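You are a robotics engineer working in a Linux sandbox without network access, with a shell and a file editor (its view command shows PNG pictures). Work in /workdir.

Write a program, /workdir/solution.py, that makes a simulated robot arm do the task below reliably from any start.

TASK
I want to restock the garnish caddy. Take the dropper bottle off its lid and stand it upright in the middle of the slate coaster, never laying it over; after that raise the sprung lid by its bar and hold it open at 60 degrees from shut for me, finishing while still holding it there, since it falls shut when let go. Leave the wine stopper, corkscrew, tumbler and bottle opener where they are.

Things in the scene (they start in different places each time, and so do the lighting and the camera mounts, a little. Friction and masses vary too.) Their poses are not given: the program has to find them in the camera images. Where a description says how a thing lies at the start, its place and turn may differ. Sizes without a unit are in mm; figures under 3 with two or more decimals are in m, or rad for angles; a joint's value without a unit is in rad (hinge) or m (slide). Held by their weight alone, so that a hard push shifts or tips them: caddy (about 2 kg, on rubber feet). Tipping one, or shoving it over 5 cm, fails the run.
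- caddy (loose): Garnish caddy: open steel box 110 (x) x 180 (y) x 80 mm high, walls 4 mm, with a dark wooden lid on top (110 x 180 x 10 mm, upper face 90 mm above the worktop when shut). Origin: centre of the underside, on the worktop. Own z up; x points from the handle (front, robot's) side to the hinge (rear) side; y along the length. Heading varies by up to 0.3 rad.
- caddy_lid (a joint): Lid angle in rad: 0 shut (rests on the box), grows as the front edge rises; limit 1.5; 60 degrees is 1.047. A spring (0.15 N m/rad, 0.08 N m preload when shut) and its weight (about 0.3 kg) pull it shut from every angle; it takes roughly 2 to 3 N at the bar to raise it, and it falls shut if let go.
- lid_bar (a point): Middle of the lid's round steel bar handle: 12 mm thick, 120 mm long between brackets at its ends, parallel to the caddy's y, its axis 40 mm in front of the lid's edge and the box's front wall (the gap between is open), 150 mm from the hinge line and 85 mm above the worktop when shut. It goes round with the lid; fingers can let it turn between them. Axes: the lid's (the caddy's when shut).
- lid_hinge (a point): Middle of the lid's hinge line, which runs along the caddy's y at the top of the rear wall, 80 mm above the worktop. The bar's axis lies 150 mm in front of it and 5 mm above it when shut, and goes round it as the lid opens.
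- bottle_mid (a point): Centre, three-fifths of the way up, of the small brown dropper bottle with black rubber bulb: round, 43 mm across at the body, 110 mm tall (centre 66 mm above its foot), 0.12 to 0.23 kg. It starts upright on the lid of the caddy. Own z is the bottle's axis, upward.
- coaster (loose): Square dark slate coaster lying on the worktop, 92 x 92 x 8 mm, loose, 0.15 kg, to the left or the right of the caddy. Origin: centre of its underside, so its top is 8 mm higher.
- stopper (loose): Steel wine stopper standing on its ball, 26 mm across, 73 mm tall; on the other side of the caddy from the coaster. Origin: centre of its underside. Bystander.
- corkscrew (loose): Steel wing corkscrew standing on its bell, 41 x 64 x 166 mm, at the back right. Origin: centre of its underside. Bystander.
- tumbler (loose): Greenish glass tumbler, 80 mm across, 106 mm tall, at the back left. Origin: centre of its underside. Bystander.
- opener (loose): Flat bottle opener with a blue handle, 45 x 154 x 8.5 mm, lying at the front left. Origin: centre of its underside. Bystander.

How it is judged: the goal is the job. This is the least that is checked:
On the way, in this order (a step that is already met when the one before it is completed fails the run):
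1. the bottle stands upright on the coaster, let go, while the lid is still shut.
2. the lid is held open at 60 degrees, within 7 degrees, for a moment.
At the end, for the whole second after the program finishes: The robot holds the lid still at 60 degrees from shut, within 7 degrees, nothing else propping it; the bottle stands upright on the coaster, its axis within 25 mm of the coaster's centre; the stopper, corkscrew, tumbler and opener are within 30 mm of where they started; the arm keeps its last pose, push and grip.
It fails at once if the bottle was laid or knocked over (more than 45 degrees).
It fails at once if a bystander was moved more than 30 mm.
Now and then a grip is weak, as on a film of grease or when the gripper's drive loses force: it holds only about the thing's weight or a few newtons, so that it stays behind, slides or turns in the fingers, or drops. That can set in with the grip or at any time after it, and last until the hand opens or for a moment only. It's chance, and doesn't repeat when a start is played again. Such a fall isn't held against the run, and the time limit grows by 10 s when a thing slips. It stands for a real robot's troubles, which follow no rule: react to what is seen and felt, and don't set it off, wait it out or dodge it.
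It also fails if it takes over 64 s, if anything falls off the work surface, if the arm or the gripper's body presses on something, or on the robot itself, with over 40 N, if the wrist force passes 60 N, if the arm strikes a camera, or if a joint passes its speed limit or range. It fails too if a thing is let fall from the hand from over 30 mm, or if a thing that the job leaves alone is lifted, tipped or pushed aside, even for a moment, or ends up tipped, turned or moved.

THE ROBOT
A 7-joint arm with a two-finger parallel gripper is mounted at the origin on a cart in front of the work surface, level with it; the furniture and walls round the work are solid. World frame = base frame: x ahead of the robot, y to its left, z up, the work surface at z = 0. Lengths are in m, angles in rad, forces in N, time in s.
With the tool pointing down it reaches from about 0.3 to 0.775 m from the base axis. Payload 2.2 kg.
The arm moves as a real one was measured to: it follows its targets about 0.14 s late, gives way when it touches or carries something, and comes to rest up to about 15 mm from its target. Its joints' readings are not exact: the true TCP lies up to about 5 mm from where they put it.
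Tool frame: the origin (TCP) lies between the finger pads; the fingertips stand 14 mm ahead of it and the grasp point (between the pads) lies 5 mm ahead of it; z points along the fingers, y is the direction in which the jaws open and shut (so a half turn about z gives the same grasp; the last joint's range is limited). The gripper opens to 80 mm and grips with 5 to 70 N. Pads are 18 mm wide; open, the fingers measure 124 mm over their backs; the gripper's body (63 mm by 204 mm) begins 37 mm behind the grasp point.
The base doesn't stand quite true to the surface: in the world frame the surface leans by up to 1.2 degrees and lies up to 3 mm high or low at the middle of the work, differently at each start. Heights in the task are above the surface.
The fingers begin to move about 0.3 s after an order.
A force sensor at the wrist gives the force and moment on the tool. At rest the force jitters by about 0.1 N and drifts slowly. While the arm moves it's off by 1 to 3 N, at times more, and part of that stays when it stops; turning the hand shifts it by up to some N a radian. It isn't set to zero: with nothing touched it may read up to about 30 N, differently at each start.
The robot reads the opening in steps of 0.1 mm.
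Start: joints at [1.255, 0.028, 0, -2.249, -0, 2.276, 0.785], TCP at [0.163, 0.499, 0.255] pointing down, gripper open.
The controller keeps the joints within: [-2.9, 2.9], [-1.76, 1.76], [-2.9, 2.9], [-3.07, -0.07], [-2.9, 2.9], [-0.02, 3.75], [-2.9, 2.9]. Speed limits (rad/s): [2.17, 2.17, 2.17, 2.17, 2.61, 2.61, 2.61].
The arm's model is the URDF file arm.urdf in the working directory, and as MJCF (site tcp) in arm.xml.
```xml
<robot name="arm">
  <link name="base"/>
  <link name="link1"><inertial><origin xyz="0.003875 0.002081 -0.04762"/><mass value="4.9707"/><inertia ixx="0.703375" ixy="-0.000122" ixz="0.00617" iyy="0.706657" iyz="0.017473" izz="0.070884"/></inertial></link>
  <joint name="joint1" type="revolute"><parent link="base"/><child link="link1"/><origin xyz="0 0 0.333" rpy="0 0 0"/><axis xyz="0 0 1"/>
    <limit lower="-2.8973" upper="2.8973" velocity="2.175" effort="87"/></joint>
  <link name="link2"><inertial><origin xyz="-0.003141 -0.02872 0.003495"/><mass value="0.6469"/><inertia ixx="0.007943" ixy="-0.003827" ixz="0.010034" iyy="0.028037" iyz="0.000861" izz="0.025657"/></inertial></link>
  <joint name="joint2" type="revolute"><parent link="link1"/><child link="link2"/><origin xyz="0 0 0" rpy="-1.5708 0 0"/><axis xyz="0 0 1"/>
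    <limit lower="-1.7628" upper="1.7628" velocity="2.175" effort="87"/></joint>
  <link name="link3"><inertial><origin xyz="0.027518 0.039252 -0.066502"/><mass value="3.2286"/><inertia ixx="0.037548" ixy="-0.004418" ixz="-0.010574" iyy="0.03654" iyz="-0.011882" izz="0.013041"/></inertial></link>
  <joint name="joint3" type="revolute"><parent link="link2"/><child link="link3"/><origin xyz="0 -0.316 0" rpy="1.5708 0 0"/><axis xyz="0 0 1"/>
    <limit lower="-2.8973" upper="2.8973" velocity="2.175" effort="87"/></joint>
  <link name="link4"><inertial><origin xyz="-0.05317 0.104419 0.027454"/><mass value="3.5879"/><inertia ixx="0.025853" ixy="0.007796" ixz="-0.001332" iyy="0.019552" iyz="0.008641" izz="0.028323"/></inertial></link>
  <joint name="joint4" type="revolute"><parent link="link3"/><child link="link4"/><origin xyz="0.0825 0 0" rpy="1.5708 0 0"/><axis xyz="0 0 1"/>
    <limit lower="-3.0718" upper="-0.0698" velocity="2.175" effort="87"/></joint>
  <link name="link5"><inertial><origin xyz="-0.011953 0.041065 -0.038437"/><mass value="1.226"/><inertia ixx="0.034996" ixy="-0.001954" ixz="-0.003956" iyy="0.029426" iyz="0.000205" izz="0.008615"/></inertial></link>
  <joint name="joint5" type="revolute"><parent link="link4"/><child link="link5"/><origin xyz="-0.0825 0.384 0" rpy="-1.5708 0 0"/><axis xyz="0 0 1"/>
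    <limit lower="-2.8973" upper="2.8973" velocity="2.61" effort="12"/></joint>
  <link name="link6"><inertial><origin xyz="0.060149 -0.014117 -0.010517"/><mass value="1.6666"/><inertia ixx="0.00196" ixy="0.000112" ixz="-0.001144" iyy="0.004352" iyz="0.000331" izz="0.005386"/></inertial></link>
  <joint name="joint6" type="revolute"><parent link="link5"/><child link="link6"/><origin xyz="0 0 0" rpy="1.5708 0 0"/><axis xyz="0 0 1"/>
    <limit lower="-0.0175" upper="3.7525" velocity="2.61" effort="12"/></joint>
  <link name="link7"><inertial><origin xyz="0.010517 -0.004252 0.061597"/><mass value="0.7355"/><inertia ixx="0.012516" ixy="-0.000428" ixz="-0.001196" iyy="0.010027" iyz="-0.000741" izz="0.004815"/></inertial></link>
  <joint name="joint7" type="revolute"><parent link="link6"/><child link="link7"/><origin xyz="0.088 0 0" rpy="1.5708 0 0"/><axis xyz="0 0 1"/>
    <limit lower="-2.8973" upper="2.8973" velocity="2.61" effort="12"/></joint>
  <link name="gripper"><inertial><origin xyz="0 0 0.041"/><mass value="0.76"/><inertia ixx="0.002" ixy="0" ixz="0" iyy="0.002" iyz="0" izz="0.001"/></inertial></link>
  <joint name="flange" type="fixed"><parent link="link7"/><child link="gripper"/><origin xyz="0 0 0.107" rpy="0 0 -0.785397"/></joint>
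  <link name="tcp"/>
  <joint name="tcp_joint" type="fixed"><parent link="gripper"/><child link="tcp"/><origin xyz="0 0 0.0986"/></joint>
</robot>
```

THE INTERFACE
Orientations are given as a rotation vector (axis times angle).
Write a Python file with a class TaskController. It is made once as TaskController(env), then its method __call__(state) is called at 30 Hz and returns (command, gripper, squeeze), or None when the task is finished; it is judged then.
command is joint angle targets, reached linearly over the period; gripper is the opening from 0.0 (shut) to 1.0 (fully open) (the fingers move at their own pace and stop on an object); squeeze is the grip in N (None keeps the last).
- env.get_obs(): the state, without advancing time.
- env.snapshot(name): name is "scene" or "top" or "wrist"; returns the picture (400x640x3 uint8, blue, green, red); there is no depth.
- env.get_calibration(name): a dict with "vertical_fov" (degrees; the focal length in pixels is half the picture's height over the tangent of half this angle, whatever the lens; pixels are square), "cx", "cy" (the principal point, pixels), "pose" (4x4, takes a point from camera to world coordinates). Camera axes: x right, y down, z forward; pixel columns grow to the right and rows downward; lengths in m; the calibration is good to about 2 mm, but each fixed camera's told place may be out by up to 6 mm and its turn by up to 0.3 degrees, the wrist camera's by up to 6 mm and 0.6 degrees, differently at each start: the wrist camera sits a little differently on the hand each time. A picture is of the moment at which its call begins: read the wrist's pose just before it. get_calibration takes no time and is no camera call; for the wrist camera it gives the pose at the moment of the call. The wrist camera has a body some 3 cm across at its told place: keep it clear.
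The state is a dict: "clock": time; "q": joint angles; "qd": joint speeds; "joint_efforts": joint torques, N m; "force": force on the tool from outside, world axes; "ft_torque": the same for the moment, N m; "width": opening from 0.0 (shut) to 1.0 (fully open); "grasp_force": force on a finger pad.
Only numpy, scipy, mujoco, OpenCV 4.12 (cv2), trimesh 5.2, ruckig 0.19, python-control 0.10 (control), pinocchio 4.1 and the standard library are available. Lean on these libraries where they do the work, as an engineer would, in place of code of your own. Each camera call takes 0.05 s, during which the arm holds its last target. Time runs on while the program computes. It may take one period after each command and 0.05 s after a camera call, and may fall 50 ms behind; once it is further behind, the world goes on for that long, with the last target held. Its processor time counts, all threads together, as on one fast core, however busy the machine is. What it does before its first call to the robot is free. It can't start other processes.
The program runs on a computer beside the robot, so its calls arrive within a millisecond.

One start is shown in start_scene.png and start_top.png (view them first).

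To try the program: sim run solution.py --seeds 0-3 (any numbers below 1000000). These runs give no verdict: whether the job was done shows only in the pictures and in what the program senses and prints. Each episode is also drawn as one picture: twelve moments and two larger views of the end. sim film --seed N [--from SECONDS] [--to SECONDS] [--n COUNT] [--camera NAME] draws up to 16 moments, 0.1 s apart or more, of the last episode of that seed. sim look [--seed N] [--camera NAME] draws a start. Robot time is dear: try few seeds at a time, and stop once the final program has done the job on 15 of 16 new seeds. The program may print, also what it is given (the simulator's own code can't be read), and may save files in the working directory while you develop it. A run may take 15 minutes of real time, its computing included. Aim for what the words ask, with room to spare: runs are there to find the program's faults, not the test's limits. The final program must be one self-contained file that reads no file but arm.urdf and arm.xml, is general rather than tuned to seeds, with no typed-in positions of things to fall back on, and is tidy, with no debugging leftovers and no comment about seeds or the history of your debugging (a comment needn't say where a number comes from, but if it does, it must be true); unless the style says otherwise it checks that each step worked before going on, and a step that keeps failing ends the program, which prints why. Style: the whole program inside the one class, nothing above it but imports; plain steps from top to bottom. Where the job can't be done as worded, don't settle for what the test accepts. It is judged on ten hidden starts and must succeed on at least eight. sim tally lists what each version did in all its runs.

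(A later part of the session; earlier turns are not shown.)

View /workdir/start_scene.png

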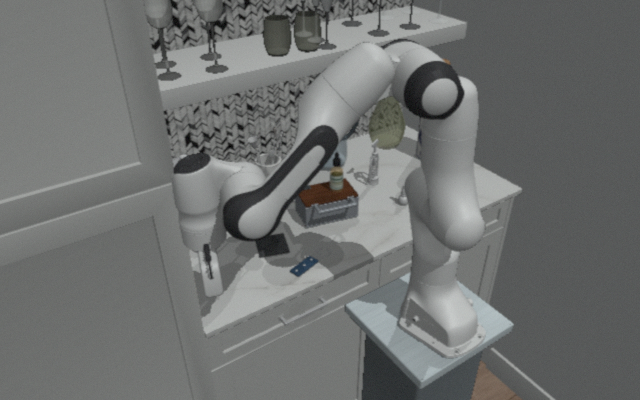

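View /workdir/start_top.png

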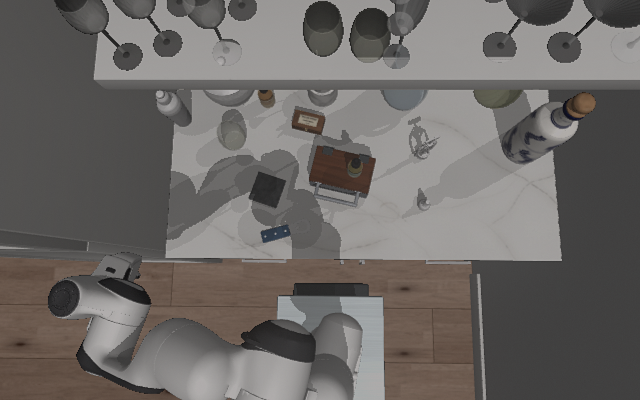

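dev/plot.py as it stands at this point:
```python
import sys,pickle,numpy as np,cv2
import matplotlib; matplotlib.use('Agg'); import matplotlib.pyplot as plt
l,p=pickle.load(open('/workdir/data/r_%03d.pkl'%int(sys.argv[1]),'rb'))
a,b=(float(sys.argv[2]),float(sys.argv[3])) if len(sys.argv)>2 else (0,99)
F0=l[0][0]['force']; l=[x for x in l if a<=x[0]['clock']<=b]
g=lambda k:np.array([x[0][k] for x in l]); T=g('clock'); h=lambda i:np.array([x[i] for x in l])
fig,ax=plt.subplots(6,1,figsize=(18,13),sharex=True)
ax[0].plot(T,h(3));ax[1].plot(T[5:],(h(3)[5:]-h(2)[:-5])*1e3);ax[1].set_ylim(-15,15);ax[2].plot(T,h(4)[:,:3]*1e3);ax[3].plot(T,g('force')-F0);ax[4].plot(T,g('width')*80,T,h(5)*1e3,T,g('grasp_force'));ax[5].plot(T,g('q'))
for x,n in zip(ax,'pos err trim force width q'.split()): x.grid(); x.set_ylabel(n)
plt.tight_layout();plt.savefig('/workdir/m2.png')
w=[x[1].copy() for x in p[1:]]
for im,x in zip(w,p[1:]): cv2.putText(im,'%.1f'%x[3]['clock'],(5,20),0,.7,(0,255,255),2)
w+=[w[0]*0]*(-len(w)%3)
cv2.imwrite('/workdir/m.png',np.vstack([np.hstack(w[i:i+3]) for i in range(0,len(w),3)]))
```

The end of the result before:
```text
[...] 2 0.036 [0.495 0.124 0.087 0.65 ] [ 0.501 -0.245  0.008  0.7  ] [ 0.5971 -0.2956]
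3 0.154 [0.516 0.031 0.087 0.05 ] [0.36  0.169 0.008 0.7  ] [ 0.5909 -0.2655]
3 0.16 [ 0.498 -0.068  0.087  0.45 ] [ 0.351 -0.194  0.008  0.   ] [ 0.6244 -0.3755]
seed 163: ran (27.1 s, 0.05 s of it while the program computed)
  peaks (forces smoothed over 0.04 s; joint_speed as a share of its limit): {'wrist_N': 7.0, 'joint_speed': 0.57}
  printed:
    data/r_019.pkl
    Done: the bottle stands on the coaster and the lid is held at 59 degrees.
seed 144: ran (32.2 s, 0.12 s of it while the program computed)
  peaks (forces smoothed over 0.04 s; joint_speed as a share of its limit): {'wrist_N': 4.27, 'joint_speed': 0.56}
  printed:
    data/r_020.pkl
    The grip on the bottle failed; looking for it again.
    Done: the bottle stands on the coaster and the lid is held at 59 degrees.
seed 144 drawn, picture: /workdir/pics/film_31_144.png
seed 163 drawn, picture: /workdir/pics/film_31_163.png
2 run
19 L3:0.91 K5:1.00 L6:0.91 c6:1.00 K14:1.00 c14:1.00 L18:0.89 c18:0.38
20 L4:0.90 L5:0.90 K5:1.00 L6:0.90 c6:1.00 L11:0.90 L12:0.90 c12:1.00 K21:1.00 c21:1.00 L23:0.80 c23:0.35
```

```bash
cd /workdir; python3 dev/plot.py 20 6 32
```

View /workdir/pics/film_31_163.png

View /workdir/m2.png

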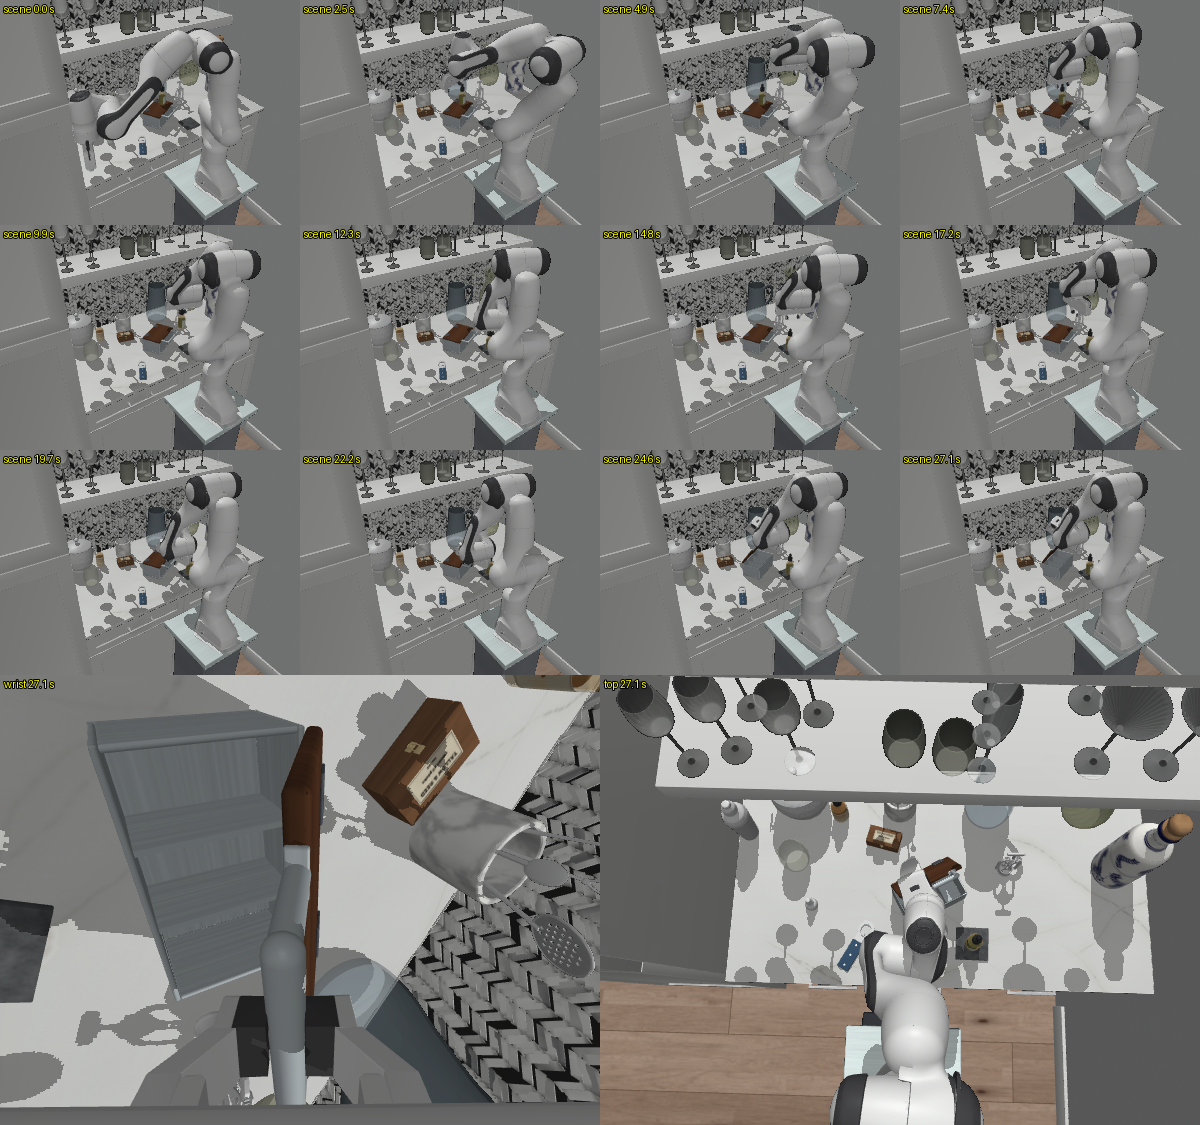

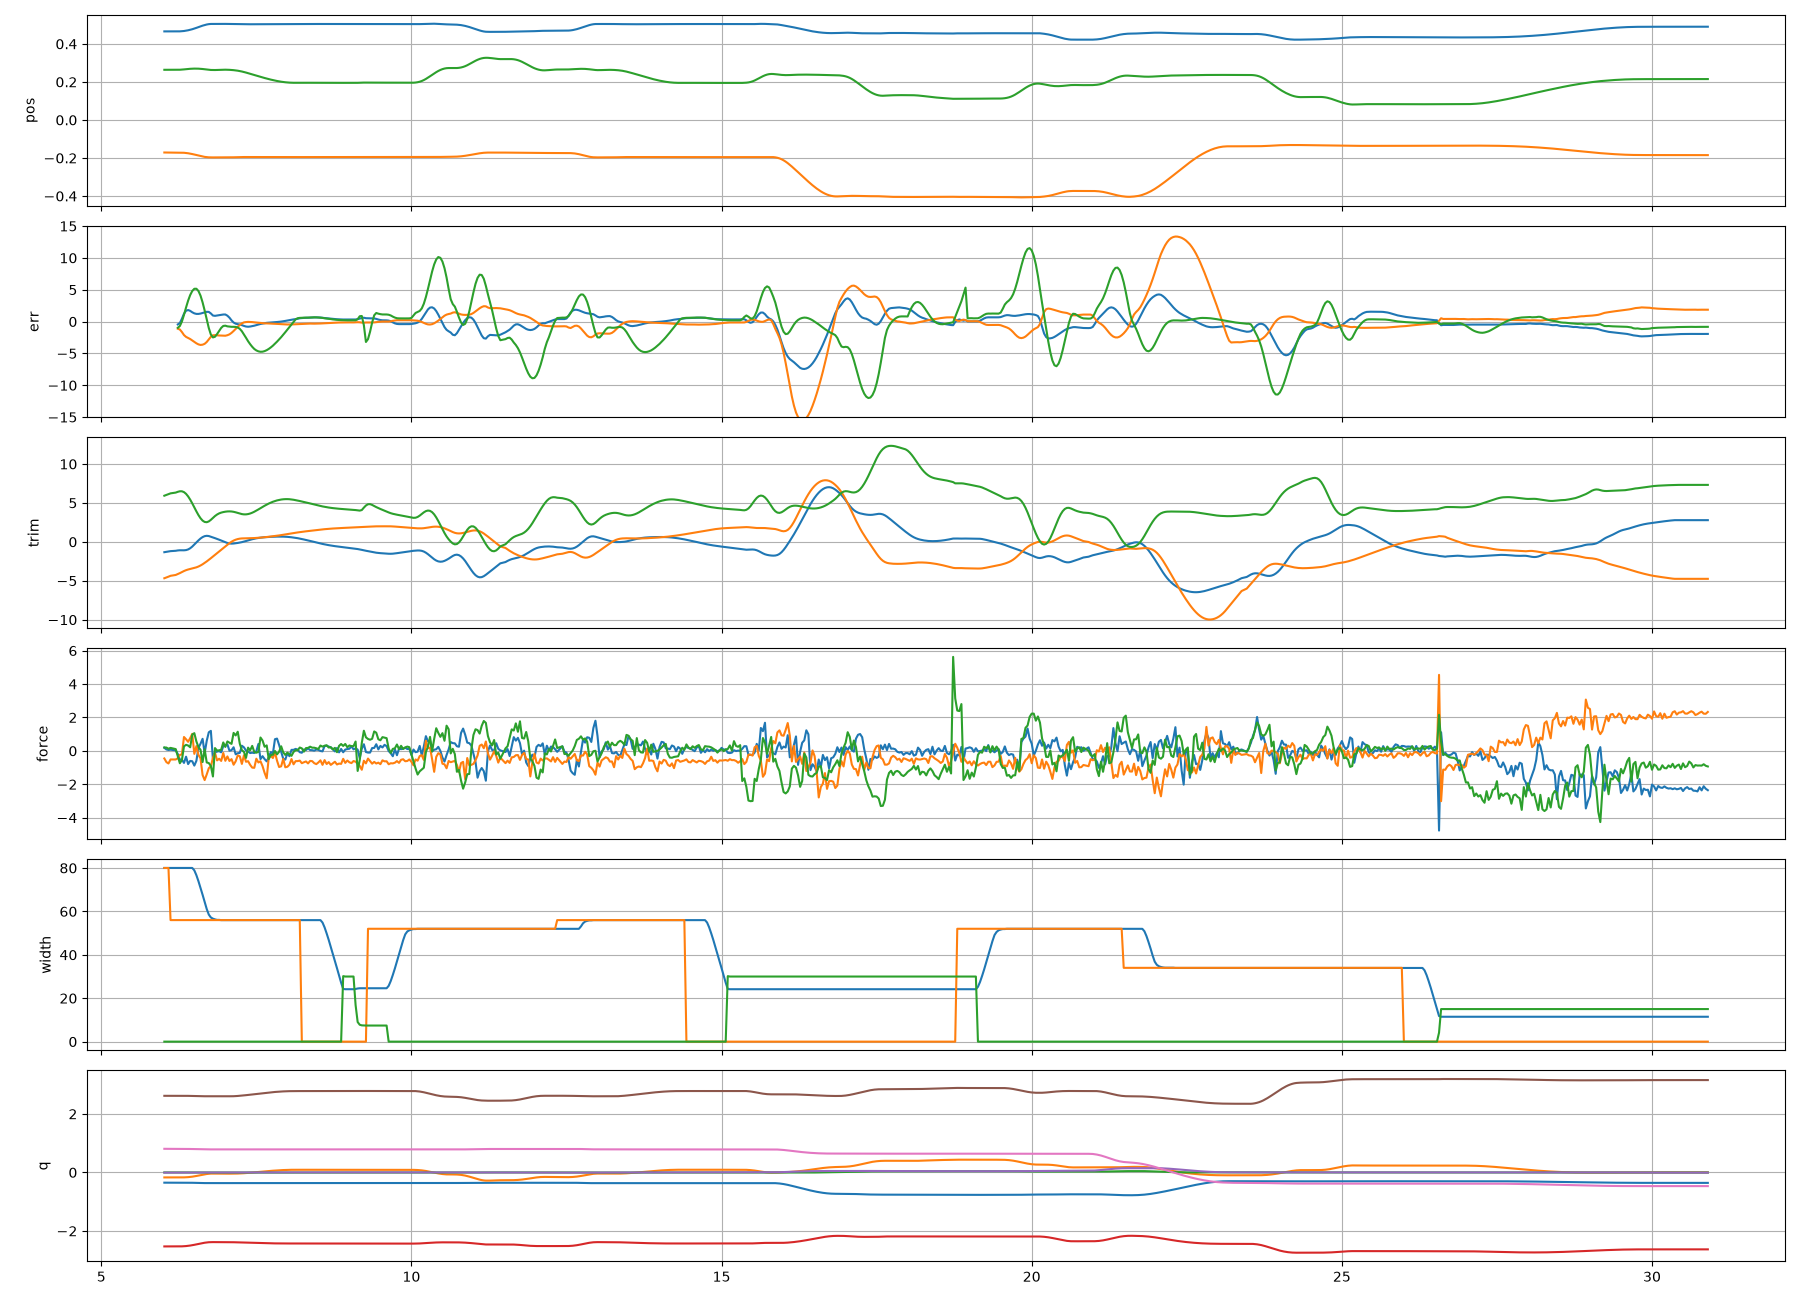

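```bash
cd /workdir; sim run solution.py --seeds 2000-2007 | grep -v drawn
```

```text
seed 2000: ran (24.94 s, 0.09 s of it while the program computed)
  peaks (forces smoothed over 0.04 s; joint_speed as a share of its limit): {'wrist_N': 4.34, 'joint_speed': 0.72}
  printed:
    Done: the bottle stands on the coaster and the lid is held at 59 degrees.
seed 2001: ran (25.52 s)
  peaks (forces smoothed over 0.04 s; joint_speed as a share of its limit): {'wrist_N': 5.95, 'joint_speed': 0.61}
  printed:
    Done: the bottle stands on the coaster and the lid is held at 59 degrees.
seed 2002: ran (23.42 s)
  peaks (forces smoothed over 0.04 s; joint_speed as a share of its limit): {'wrist_N': 6.98, 'joint_speed': 0.59}
  printed:
    Done: the bottle stands on the coaster and the lid is held at 59 degrees.
seed 2003: ran (24.75 s)
  peaks (forces smoothed over 0.04 s; joint_speed as a share of its limit): {'wrist_N': 5.7, 'joint_speed': 0.59}
  printed:
    Done: the bottle stands on the coaster and the lid is held at 59 degrees.
seed 2004: ran (27.66 s, 0.11 s of it while the program computed)
  peaks (forces smoothed over 0.04 s; joint_speed as a share of its limit): {'wrist_N': 6.74, 'joint_speed': 0.56}
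  printed:
    Done: the bottle stands on the coaster and the lid is held at 59 degrees.
seed 2005: ran (31.57 s, 0.05 s of it while the program computed)
  peaks (forces smoothed over 0.04 s; joint_speed as a share of its limit): {'wrist_N': 5.65, 'joint_speed': 0.64}
  printed:
    The grip on the bottle failed; looking for it again.
    Done: the bottle stands on the coaster and the lid is held at 59 degrees.
seed 2006: ran (27.58 s)
  peaks (forces smoothed over 0.04 s; joint_speed as a share of its limit): {'wrist_N': 4.73, 'joint_speed': 0.54}
  printed:
    Done: the bottle stands on the coaster and the lid is held at 59 degrees.
seed 2007: ran (27.09 s, 0.07 s of it while the program computed)
  peaks (forces smoothed over 0.04 s; joint_speed as a share of its limit): {'wrist_N': 5.56, 'joint_speed': 0.54}
  printed:
    Done: the bottle stands on the coaster and the lid is held at 59 degrees.
8 run
```

```bash
cd /workdir; sim run solution.py --seeds 2008-2015 | grep -v drawn; for s in $(seq 2000 2015); do f=$(sim look --seed $s --camera top | sed 's/picture: //'); mv $f looks/top_$s.png; done; python3 -c "
import cv2,numpy as np,glob
for n,r in (('m',range(2000,2008)),('m2',range(2008,2016))):
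    c=[]
    for i in r:
        f=cv2.imread(glob.glob(f'pics/film_*_{i}.png')[0])[675:]; t=cv2.resize(cv2.imread(f'looks/top_{i}.png'),(720,450))[:,60:660]
        c.append(np.hstack([t[90:310,110:500],f[90:310,710:1100],cv2.resize(f[:,150:500],(171,220))]))
    cv2.imwrite(n+'.png',np.vstack([np.hstack(c[i:i+2]) for i in range(0,8,2)]))"
```

View /workdir/m.png

View /workdir/m2.png

```text
seed 2008: ran (27.58 s)
  peaks (forces smoothed over 0.04 s; joint_speed as a share of its limit): {'wrist_N': 6.04, 'joint_speed': 0.53}
  printed:
    Done: the bottle stands on the coaster and the lid is held at 59 degrees.
seed 2009: ran (24.42 s)
  peaks (forces smoothed over 0.04 s; joint_speed as a share of its limit): {'wrist_N': 4.95, 'joint_speed': 0.64}
  printed:
    Done: the bottle stands on the coaster and the lid is held at 59 degrees.
seed 2010: ran (25.27 s, 0.06 s of it while the program computed)
  peaks (forces smoothed over 0.04 s; joint_speed as a share of its limit): {'wrist_N': 5.73, 'joint_speed': 0.64}
  printed:
    Done: the bottle stands on the coaster and the lid is held at 59 degrees.
seed 2011: ran (24.42 s)
  peaks (forces smoothed over 0.04 s; joint_speed as a share of its limit): {'wrist_N': 4.99, 'joint_speed': 0.73}
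  printed:
    Done: the bottle stands on the coaster and the lid is held at 59 degrees.
seed 2012: ran (25.28 s)
  peaks (forces smoothed over 0.04 s; joint_speed as a share of its limit): {'wrist_N': 5.82, 'joint_speed': 0.57}
  printed:
    Done: the bottle stands on the coaster and the lid is held at 59 degrees.
seed 2013: ran (26.97 s, 0.05 s of it while the program computed)
  peaks (forces smoothed over 0.04 s; joint_speed as a share of its limit): {'wrist_N': 5.26, 'joint_speed': 0.55}
  printed:
    Done: the bottle stands on the coaster and the lid is held at 59 degrees.
seed 2014: ran (27.73 s, 0.05 s of it while the program computed)
  peaks (forces smoothed over 0.04 s; joint_speed as a share of its limit): {'wrist_N': 5.81, 'joint_speed': 0.55}
  printed:
    Done: the bottle stands on the coaster and the lid is held at 59 degrees.
seed 2015: ran (27.96 s, 0.07 s of it while the program computed)
  peaks (forces smoothed over 0.04 s; joint_speed as a share of its limit): {'wrist_N': 6.37, 'joint_speed': 0.56}
  printed:
    Done: the bottle stands on the coaster and the lid is held at 59 degrees.
8 run
```

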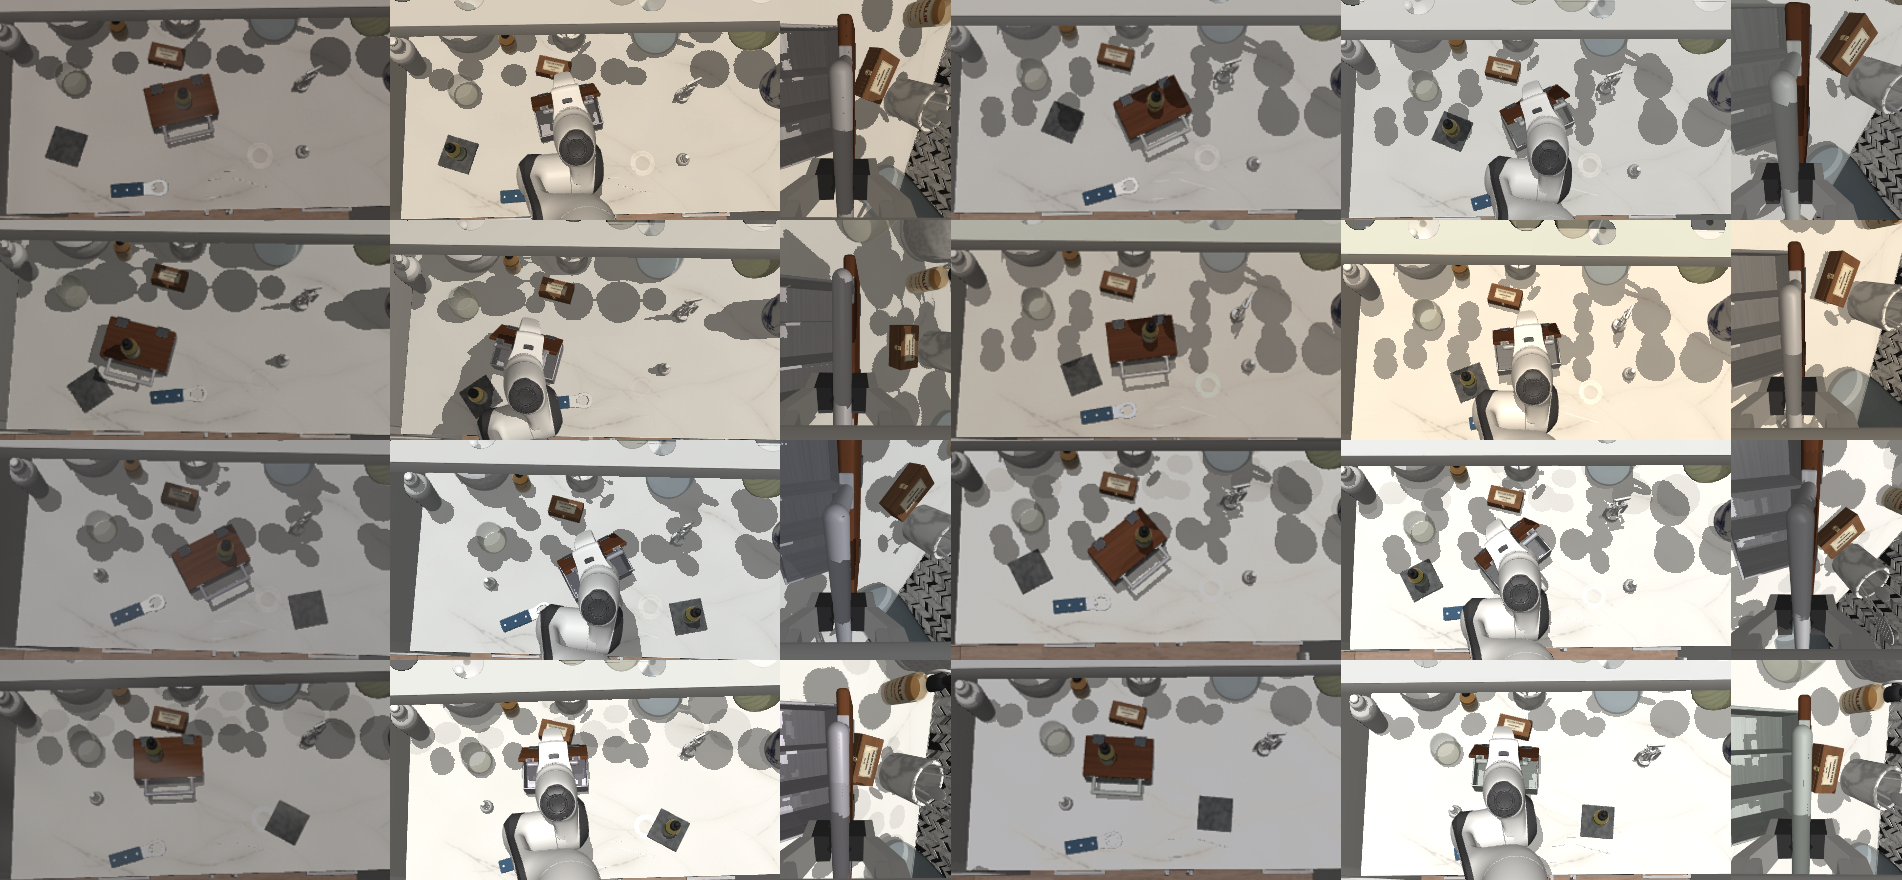

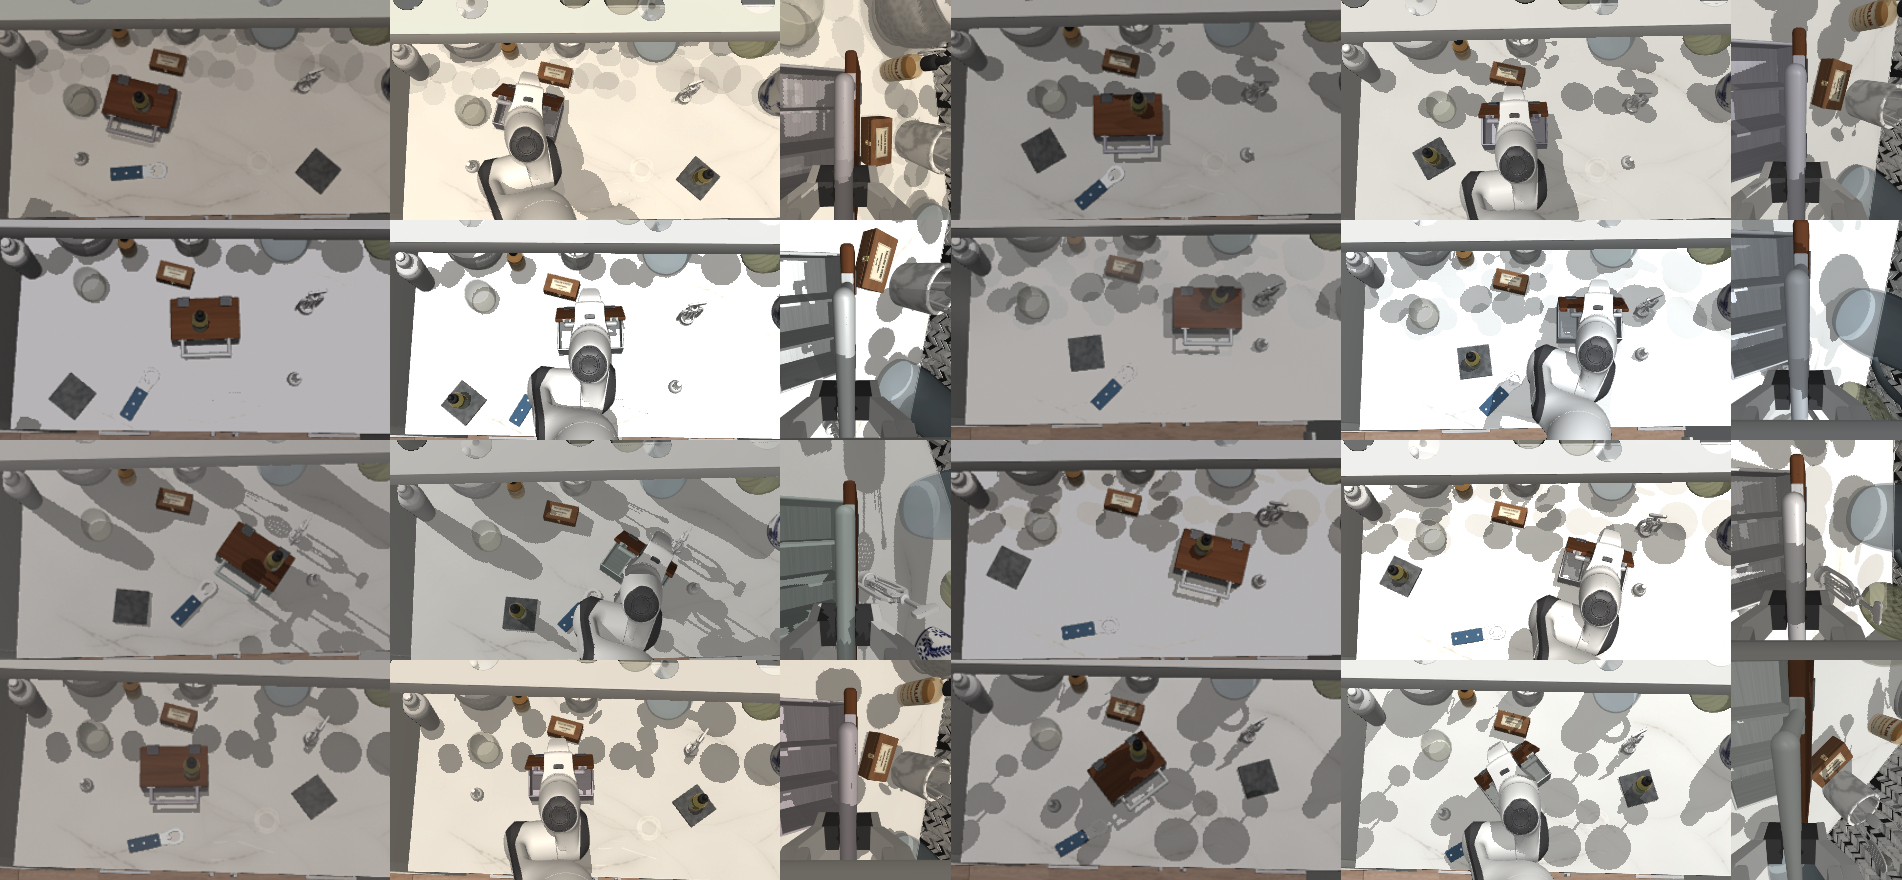

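```bash
cd /workdir; f=$(sim film --seed 2005 --from 7.5 --to 10.5 --n 12 --camera scene | sed 's/picture: //'); cp $f m.png; sim tally; grep -n -i "print\|dbg\|seed\|open(" solution.py; awk 'length>120' solution.py; wc -l solution.py; python3 -m pyflakes solution.py 2>&1 | head -3
```

View /workdir/m.png

```text
version 1, dev/probe0.py: 1 runs, on seeds 1; peak wrist force 0 N, highest fall 0 mm, largest shift of a thing to be left alone 0 mm
version 2, dev/probe1.py: 1 runs, on seeds 1; peak wrist force 4 N, highest fall 0 mm, largest shift of a thing to be left alone 0 mm
version 3, dev/logged.py: 2 runs, on seeds 1-2; peak wrist force 8 N, highest fall 0 mm, largest shift of a thing to be left alone 0 mm
version 4, dev/survey.py: 8 runs, on seeds 3,20,24-25,32,44,48,57; peak wrist force 2 N, highest fall 0 mm, largest shift of a thing to be left alone 0 mm
version 5, dev/logged.py: 4 runs, on seeds 21,24,28,50; peak wrist force 6 N, highest fall 0 mm, largest shift of a thing to be left alone 0 mm
version 6, dev/droptest.py: 2 runs, on seeds 16,34; peak wrist force 14 N, highest fall 113 mm, largest shift of a thing to be left alone 0 mm
version 7, dev/logged.py: 3 runs, on seeds 33,44,57; peak wrist force 7 N, highest fall 0 mm, largest shift of a thing to be left alone 0 mm
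version 8, solution.py: 8 runs, on seeds 1000-1007; peak wrist force 6 N, highest fall 0 mm, largest shift of a thing to be left alone 0 mm
version 9, dev/logged.py: 2 runs, on seeds 144,163; peak wrist force 7 N, highest fall 0 mm, largest shift of a thing to be left alone 0 mm
version 10, solution.py as it stands: 16 runs, on seeds 2000-2015; peak wrist force 7 N, highest fall 0 mm, largest shift of a thing to be left alone 0 mm
79:            print(f"Stopped: {why}.")
118:                print("The grip on the bottle failed; looking for it again.")
132:                print(f"Done: the bottle stands on the coaster and the lid is held at "
135:            print("The grip on the bar failed; taking it again.")
179:        yield from self.open(0.052)
247:        yield from self.open(0.034)
313:    def open(self, opening):
644 solution.py
```

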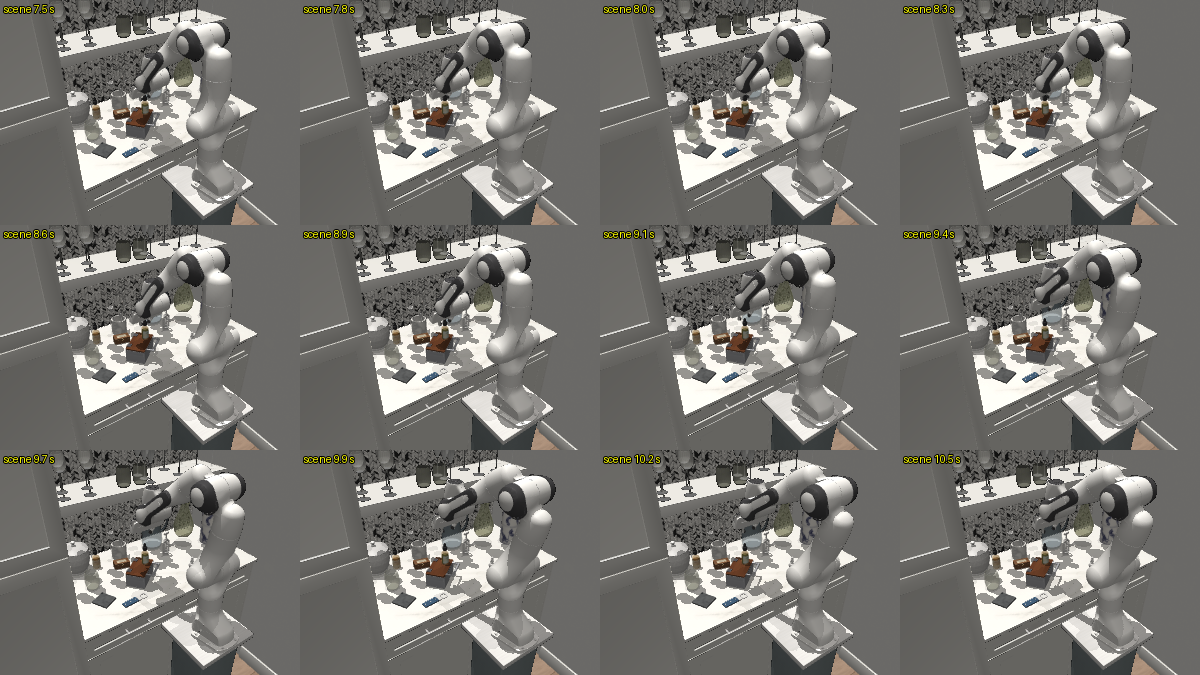

